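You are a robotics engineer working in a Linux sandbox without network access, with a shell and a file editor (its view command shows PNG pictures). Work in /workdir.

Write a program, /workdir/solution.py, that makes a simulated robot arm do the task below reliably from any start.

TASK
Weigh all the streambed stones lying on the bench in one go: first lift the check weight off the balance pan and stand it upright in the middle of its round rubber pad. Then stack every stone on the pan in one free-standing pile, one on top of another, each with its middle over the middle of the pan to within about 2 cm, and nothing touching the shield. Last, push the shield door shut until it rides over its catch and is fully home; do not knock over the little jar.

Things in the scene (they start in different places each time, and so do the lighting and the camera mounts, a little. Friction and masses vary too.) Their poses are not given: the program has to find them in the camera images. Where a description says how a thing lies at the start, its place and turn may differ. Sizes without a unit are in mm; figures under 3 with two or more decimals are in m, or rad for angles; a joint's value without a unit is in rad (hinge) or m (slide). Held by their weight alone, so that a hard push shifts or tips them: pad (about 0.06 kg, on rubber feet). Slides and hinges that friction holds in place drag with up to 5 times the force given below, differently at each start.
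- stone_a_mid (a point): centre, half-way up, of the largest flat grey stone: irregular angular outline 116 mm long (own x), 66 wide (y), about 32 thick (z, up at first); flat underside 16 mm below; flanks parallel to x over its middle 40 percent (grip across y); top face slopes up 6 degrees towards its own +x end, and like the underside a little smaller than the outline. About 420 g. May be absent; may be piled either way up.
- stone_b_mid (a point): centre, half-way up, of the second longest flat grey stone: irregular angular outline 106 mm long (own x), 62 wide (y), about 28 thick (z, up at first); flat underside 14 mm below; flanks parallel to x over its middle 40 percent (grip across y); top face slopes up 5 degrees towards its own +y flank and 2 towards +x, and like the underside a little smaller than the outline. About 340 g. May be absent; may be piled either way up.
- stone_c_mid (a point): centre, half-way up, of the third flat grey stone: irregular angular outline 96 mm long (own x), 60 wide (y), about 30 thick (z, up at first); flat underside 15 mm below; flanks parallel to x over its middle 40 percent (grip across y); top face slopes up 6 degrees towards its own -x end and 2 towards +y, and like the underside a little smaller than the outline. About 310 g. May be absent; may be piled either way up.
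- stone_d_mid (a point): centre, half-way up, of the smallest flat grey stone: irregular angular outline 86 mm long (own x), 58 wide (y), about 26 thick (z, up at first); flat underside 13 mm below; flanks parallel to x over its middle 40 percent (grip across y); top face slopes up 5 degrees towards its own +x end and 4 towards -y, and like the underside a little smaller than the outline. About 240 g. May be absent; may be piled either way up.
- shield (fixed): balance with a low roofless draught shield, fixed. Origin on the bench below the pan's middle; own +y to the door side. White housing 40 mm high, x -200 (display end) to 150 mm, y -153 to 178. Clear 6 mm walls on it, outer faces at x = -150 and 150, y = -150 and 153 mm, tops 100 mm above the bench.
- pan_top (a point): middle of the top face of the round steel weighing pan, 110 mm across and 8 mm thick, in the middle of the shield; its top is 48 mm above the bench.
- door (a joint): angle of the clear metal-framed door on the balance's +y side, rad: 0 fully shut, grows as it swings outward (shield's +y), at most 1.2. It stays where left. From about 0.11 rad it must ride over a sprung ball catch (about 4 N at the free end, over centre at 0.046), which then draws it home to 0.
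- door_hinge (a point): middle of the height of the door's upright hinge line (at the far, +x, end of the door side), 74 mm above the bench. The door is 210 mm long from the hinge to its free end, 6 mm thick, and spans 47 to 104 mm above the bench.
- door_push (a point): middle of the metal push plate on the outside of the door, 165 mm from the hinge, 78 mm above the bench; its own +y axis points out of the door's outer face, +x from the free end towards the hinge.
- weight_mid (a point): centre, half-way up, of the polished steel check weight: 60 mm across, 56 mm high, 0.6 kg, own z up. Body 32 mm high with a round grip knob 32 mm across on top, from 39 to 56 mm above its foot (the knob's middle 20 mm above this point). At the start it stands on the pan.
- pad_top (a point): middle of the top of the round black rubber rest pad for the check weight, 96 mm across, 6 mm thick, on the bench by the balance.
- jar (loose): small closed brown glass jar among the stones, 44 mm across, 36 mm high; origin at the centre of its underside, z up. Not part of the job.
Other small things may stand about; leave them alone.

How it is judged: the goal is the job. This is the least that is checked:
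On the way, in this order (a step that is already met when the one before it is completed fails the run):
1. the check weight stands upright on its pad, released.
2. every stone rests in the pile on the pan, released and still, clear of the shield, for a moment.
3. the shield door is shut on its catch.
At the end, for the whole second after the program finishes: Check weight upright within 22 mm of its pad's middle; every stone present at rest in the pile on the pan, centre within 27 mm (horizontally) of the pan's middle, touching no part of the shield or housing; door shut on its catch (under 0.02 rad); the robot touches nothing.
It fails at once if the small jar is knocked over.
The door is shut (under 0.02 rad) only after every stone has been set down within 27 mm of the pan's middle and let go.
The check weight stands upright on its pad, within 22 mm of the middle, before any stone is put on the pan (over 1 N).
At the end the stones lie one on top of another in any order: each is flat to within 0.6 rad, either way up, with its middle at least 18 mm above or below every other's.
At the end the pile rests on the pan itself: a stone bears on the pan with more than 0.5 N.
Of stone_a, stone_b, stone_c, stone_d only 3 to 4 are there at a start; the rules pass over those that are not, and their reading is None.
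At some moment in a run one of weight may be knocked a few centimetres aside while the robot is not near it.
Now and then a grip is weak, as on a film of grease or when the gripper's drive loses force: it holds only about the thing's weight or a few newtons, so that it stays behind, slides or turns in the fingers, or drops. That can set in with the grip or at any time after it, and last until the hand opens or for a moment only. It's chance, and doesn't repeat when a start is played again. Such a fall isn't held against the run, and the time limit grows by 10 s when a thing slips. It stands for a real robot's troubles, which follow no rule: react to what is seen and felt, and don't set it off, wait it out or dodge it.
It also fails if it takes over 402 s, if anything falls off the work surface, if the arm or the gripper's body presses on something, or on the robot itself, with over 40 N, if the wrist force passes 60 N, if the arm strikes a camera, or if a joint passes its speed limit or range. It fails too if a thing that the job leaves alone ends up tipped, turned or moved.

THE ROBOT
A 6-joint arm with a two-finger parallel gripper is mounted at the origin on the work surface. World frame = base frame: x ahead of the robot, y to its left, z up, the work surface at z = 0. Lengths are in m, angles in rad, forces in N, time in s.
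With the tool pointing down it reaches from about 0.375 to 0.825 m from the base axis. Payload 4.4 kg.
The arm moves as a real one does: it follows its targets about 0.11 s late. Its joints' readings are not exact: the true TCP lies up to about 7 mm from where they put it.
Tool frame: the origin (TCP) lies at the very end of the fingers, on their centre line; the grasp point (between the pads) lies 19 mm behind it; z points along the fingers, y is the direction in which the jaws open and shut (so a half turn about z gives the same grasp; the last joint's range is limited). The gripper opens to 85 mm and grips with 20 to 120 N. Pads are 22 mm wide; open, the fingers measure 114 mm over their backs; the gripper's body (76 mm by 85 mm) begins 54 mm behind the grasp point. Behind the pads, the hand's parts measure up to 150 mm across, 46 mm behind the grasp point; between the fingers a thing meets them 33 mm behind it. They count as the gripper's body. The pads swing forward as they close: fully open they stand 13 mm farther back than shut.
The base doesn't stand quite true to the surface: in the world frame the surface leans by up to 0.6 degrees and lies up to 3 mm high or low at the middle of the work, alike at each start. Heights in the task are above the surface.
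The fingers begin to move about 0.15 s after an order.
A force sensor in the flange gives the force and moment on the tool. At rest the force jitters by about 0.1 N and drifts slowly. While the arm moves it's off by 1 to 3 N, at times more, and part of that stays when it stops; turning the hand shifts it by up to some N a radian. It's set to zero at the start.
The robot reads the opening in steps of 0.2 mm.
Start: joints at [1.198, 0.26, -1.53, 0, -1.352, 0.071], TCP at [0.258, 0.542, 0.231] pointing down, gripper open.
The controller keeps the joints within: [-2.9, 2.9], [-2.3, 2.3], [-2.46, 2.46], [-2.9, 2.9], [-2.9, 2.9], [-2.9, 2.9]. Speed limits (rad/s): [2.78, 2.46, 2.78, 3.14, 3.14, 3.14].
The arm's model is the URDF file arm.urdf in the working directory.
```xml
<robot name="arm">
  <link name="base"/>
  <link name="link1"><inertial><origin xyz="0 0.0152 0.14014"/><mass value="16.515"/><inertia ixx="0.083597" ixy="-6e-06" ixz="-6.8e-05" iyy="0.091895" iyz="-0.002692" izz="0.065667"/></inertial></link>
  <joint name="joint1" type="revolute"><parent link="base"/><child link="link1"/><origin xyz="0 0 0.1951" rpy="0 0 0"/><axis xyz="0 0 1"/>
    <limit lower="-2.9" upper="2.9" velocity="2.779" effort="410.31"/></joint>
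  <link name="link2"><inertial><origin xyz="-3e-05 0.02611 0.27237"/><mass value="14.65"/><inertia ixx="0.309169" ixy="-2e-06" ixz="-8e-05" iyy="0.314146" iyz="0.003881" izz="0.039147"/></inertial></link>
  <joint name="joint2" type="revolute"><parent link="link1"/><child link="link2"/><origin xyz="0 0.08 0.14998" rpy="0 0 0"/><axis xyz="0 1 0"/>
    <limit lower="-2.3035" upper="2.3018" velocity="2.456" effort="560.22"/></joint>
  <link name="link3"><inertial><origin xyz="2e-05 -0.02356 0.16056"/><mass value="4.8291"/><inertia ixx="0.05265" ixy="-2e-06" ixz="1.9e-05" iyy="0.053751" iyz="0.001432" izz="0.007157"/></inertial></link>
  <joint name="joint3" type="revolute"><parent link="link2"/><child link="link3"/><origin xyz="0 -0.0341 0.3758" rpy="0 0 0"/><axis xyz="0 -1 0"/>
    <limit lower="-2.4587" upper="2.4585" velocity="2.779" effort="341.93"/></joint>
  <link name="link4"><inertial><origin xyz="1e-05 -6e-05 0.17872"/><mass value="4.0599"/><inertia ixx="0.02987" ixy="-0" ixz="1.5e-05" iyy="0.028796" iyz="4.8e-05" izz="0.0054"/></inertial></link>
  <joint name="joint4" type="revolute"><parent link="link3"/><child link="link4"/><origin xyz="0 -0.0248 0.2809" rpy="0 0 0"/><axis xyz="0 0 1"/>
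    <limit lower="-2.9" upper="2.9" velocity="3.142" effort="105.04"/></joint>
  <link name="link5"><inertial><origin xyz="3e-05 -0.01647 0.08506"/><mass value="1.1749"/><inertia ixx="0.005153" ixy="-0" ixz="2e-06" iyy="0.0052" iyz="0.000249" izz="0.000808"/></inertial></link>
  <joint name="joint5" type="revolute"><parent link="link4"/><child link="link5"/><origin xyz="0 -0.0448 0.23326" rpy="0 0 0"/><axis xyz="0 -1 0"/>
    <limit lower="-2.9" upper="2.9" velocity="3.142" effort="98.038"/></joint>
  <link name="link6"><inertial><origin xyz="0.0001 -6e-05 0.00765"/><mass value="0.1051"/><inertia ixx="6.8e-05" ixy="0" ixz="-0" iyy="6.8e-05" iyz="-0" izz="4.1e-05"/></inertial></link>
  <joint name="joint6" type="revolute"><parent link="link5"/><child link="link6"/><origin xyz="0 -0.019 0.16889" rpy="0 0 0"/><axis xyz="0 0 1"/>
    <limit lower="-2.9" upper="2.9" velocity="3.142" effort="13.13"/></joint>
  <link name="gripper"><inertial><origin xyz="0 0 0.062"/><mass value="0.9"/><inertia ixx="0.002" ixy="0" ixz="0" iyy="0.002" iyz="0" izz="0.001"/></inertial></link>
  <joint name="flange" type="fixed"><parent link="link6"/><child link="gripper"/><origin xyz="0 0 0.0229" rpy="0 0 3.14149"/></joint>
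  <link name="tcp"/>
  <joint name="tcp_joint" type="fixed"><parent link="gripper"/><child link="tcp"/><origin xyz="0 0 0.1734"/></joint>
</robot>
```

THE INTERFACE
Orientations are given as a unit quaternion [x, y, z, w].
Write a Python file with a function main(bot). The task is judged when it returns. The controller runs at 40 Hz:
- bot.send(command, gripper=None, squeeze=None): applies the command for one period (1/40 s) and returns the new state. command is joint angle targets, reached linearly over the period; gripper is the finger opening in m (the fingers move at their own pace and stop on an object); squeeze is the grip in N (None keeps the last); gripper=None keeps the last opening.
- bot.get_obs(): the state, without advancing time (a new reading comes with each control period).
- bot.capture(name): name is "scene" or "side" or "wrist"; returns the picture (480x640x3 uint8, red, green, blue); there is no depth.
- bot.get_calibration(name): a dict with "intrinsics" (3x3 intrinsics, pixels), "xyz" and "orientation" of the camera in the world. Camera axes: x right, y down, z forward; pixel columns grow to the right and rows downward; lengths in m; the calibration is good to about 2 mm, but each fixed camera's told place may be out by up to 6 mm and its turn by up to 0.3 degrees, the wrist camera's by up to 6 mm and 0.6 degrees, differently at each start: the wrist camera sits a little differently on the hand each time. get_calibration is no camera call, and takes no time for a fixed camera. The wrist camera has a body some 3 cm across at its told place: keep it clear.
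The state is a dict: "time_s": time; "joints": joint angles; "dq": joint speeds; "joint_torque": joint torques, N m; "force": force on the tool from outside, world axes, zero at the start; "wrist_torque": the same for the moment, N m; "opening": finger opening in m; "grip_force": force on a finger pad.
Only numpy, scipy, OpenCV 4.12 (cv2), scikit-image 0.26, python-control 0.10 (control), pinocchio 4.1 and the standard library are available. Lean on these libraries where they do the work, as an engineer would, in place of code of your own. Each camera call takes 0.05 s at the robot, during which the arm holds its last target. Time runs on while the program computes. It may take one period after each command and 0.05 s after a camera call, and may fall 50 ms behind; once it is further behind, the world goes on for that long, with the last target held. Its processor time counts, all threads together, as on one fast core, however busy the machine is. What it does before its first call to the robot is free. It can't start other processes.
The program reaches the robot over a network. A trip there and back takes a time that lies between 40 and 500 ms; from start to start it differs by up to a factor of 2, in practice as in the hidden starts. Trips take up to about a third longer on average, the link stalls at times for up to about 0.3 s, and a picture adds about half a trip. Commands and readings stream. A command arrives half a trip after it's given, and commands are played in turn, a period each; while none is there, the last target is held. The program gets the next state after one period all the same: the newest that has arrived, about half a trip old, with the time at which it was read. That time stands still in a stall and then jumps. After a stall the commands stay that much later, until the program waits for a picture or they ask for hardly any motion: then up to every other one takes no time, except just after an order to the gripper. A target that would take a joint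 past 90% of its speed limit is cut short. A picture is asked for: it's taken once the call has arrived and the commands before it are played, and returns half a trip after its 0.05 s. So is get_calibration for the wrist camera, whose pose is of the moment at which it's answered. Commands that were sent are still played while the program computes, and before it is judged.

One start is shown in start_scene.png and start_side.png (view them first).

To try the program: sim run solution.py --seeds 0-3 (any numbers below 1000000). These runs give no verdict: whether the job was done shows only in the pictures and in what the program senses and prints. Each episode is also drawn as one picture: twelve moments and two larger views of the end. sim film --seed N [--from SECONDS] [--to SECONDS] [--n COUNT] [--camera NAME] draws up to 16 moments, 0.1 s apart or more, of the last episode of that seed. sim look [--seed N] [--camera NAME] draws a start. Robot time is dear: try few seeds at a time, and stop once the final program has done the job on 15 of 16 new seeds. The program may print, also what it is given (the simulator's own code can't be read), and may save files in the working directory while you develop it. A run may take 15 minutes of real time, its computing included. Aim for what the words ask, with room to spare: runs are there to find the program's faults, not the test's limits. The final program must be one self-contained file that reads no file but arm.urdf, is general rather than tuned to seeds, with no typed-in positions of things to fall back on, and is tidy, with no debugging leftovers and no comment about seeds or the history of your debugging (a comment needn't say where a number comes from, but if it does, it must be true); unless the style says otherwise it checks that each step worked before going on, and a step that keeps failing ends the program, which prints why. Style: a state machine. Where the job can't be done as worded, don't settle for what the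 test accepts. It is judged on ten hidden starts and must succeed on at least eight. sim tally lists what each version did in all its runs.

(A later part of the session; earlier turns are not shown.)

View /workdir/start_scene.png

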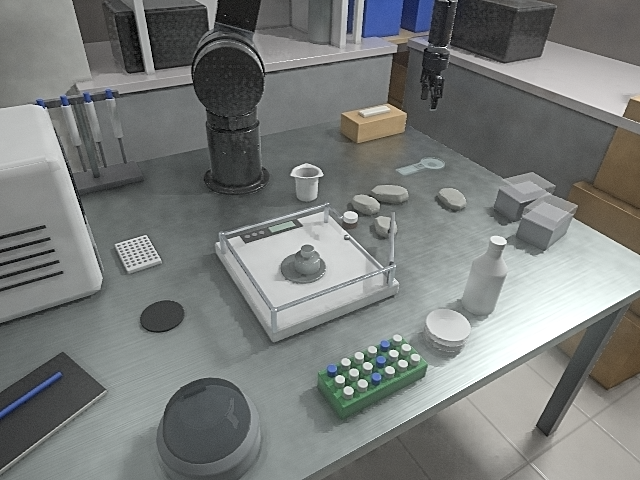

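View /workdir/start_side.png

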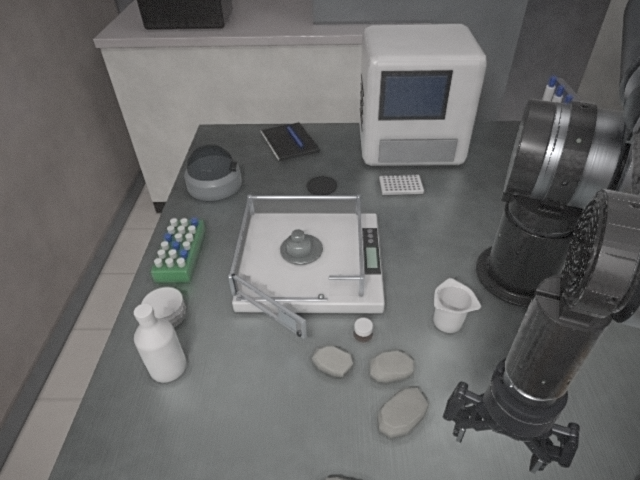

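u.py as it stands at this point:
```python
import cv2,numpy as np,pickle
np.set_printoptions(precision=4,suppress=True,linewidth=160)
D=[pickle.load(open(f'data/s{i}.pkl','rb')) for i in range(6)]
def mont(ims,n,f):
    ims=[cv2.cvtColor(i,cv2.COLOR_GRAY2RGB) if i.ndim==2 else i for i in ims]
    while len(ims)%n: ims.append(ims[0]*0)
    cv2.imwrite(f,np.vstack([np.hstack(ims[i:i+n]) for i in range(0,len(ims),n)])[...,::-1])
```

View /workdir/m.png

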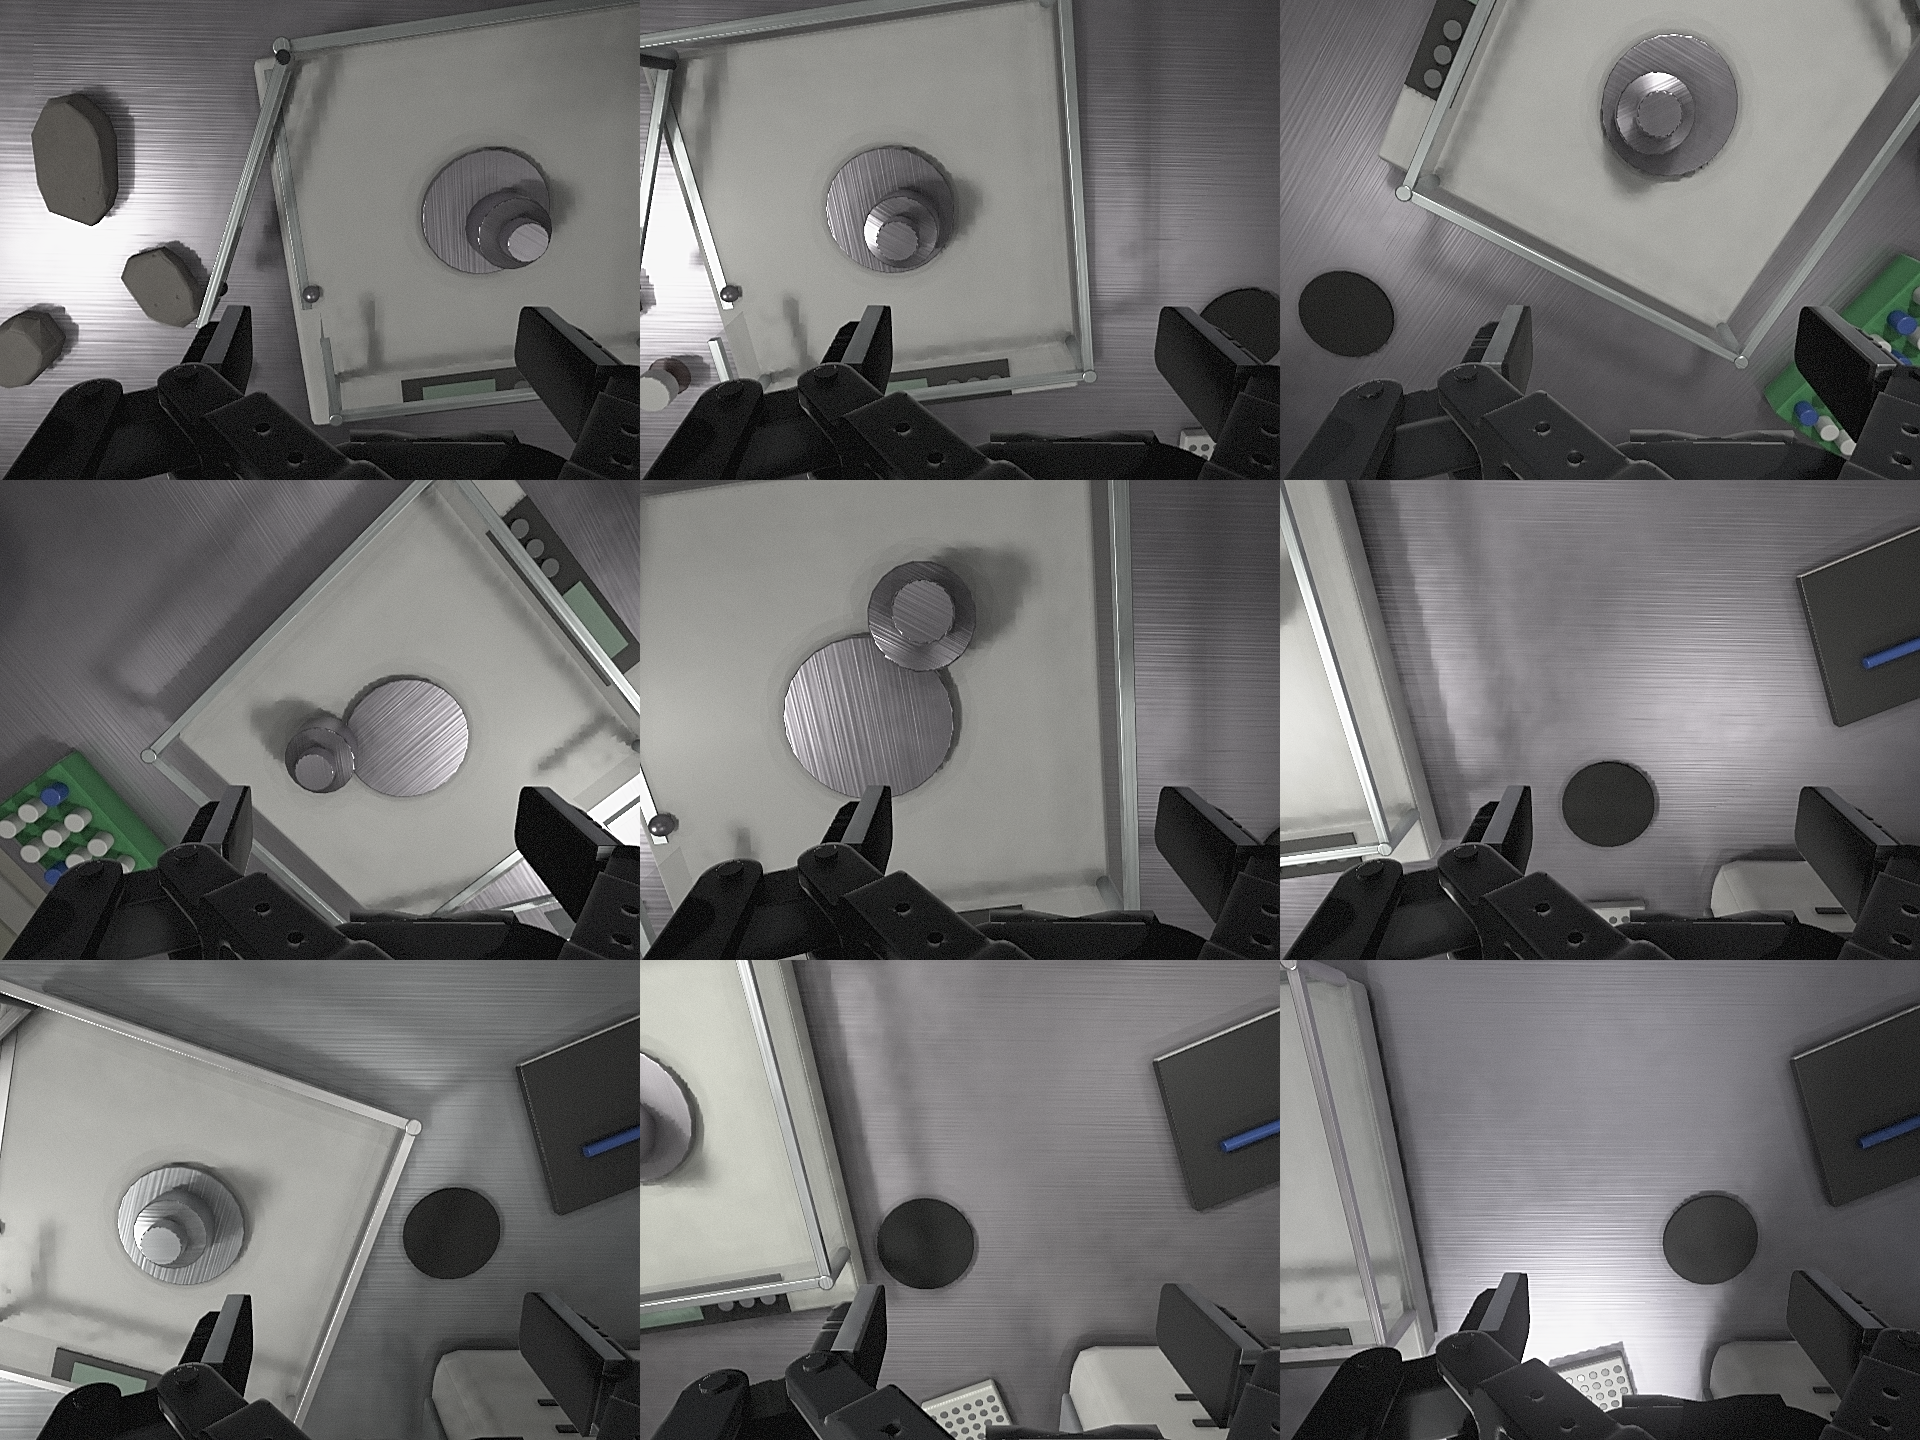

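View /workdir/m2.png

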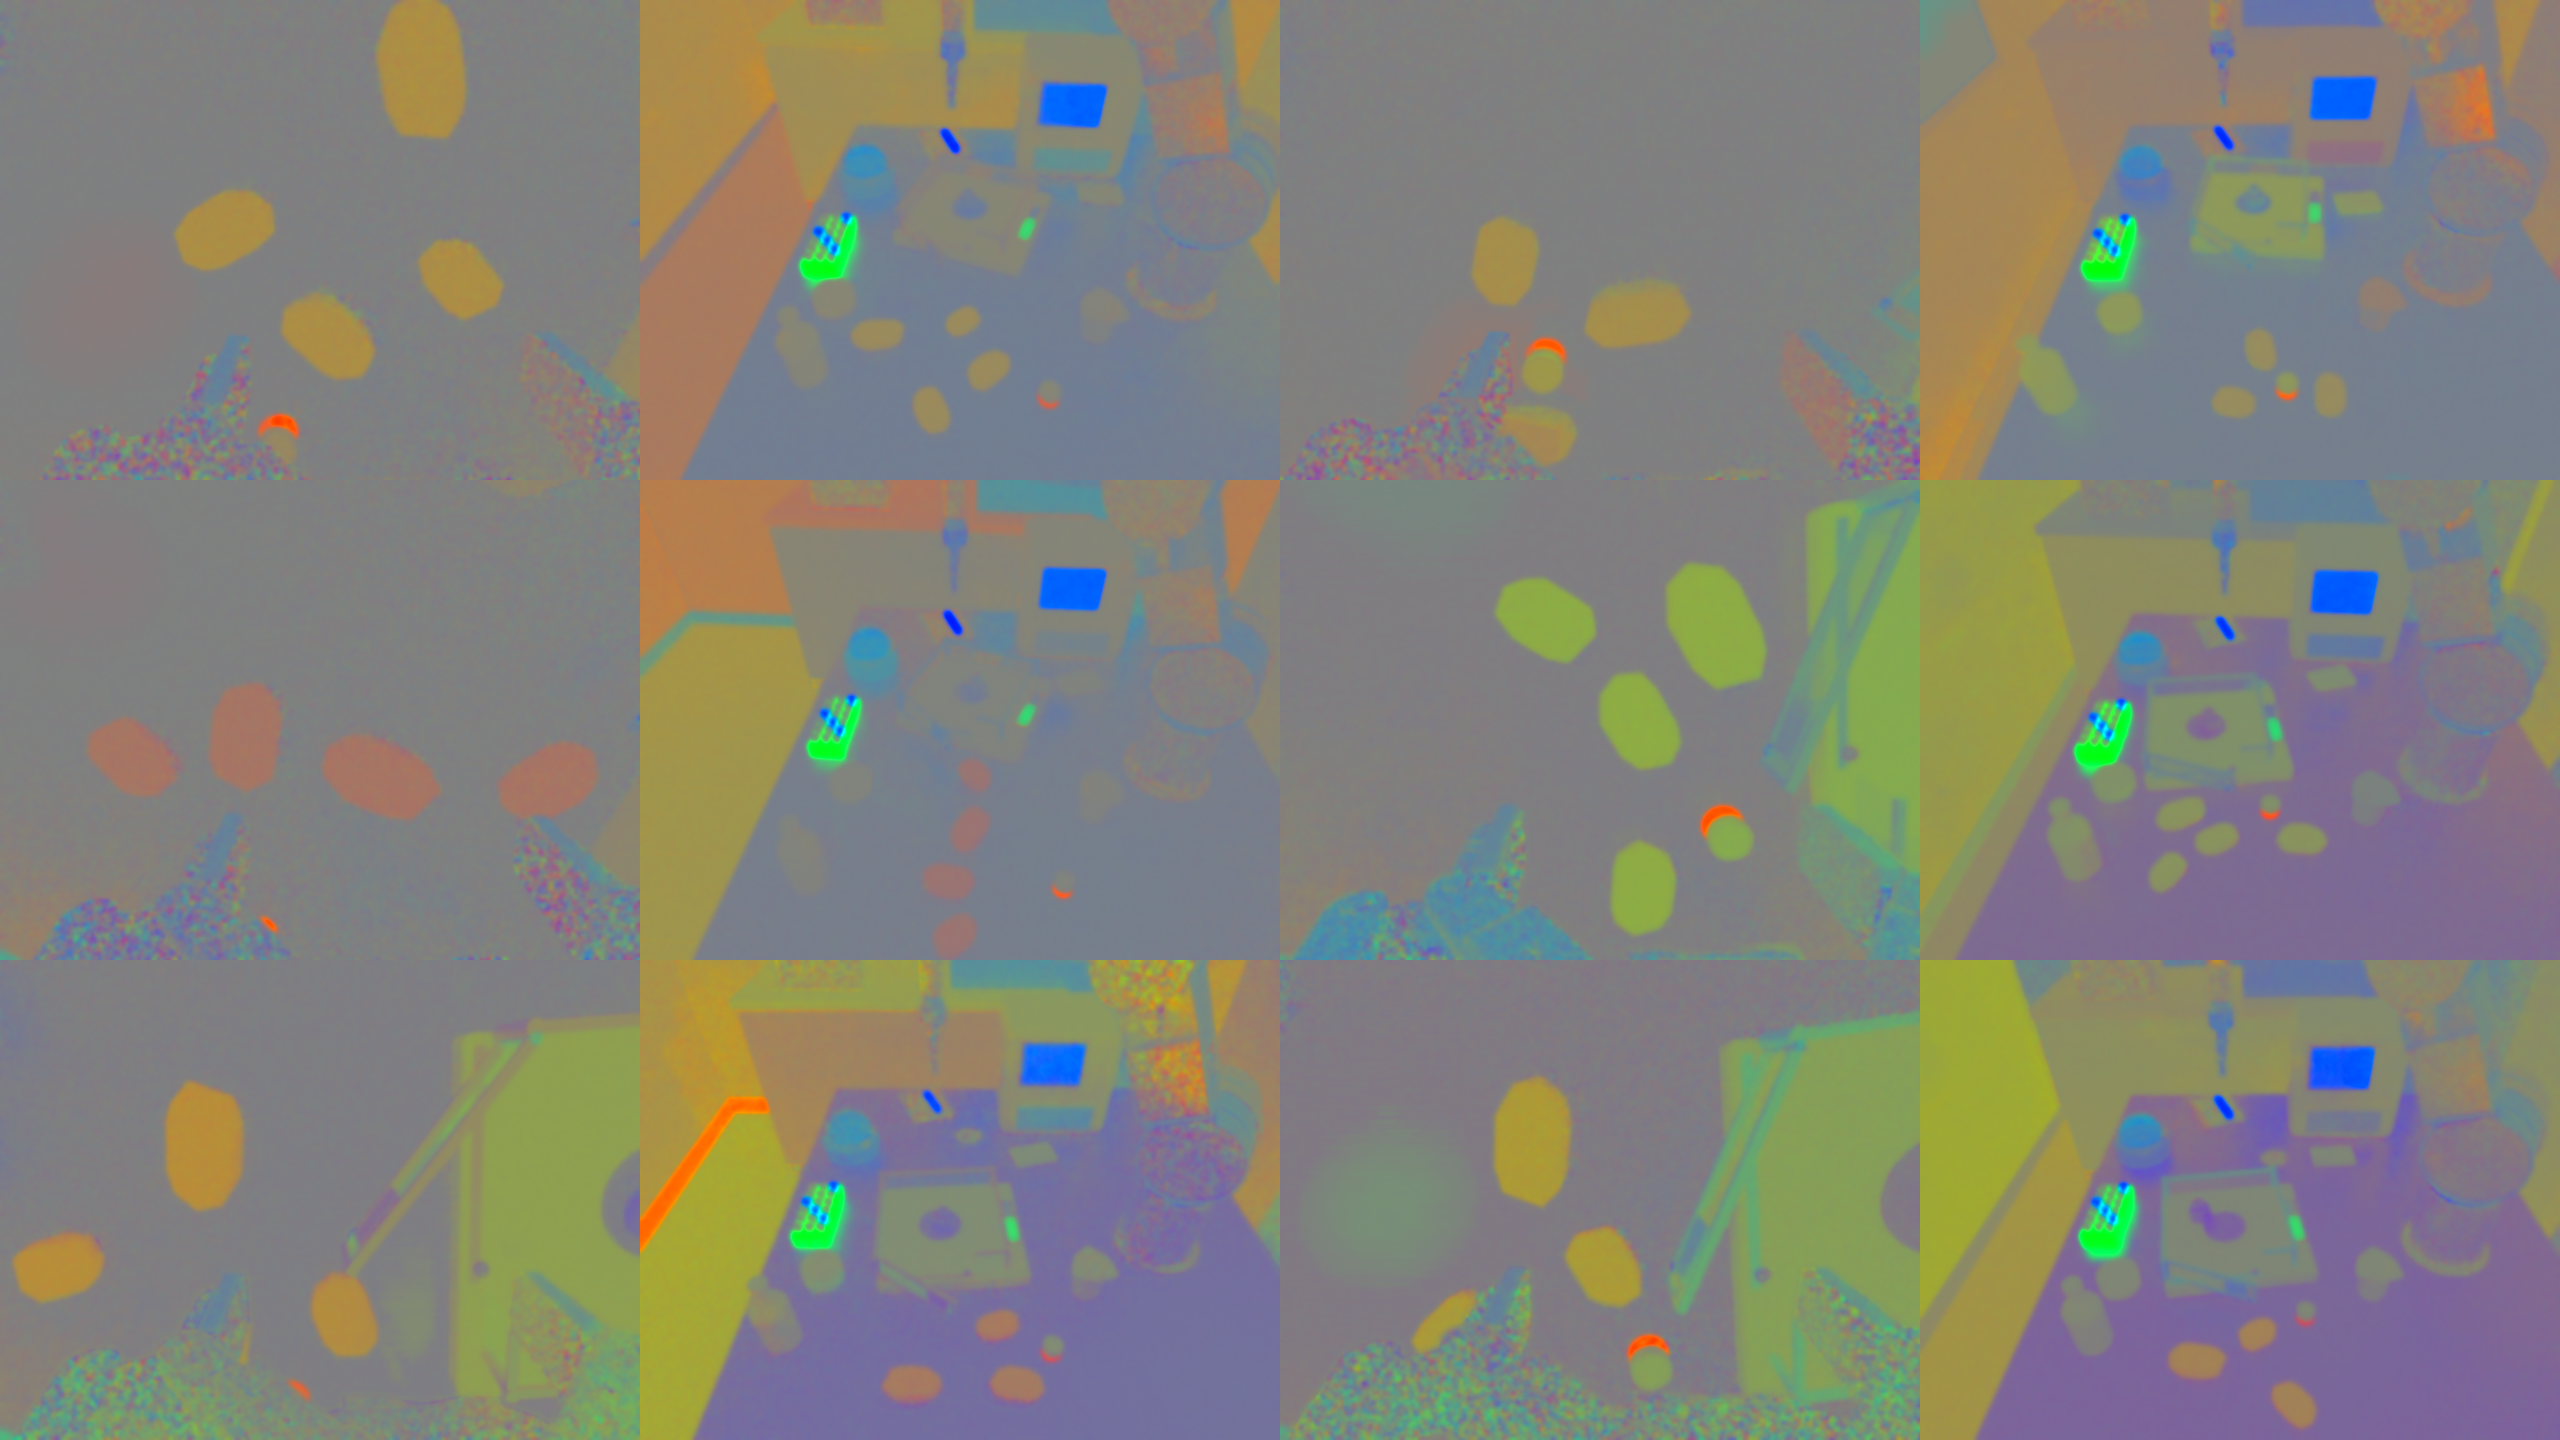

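```bash
cd /workdir; mkdir -p looks; for s in $(seq 6 41); do for c in side scene; do f=$(sim look --seed $s --camera $c | awk '{print $2}'); mv $f looks/${c}_$s.png; done; done; python -c "
from u import *
def ch(im):
    f=cv2.GaussianBlur(im.astype(np.float32),(0,0),1.2)+4; l=np.log(f); l-=l.mean(2,keepdims=True); l-=np.median(l[300:,150:450],axis=(0,1)); return np.clip(128+l*1500,0,255).astype(np.uint8)
I=[cv2.imread(f'looks/side_{s}.png')[...,::-1] for s in range(6,42)]
mont([i[130:,130:500] for i in I],6,'m.png')
mont([ch(i)[130:,130:500] for i in I],6,'m2.png')
mont([cv2.imread(f'looks/scene_{s}.png')[130:390,70:540,::-1] for s in range(6,42)],5,'m3.png')
"
```

View /workdir/m.png

View /workdir/m2.png

View /workdir/m3.png

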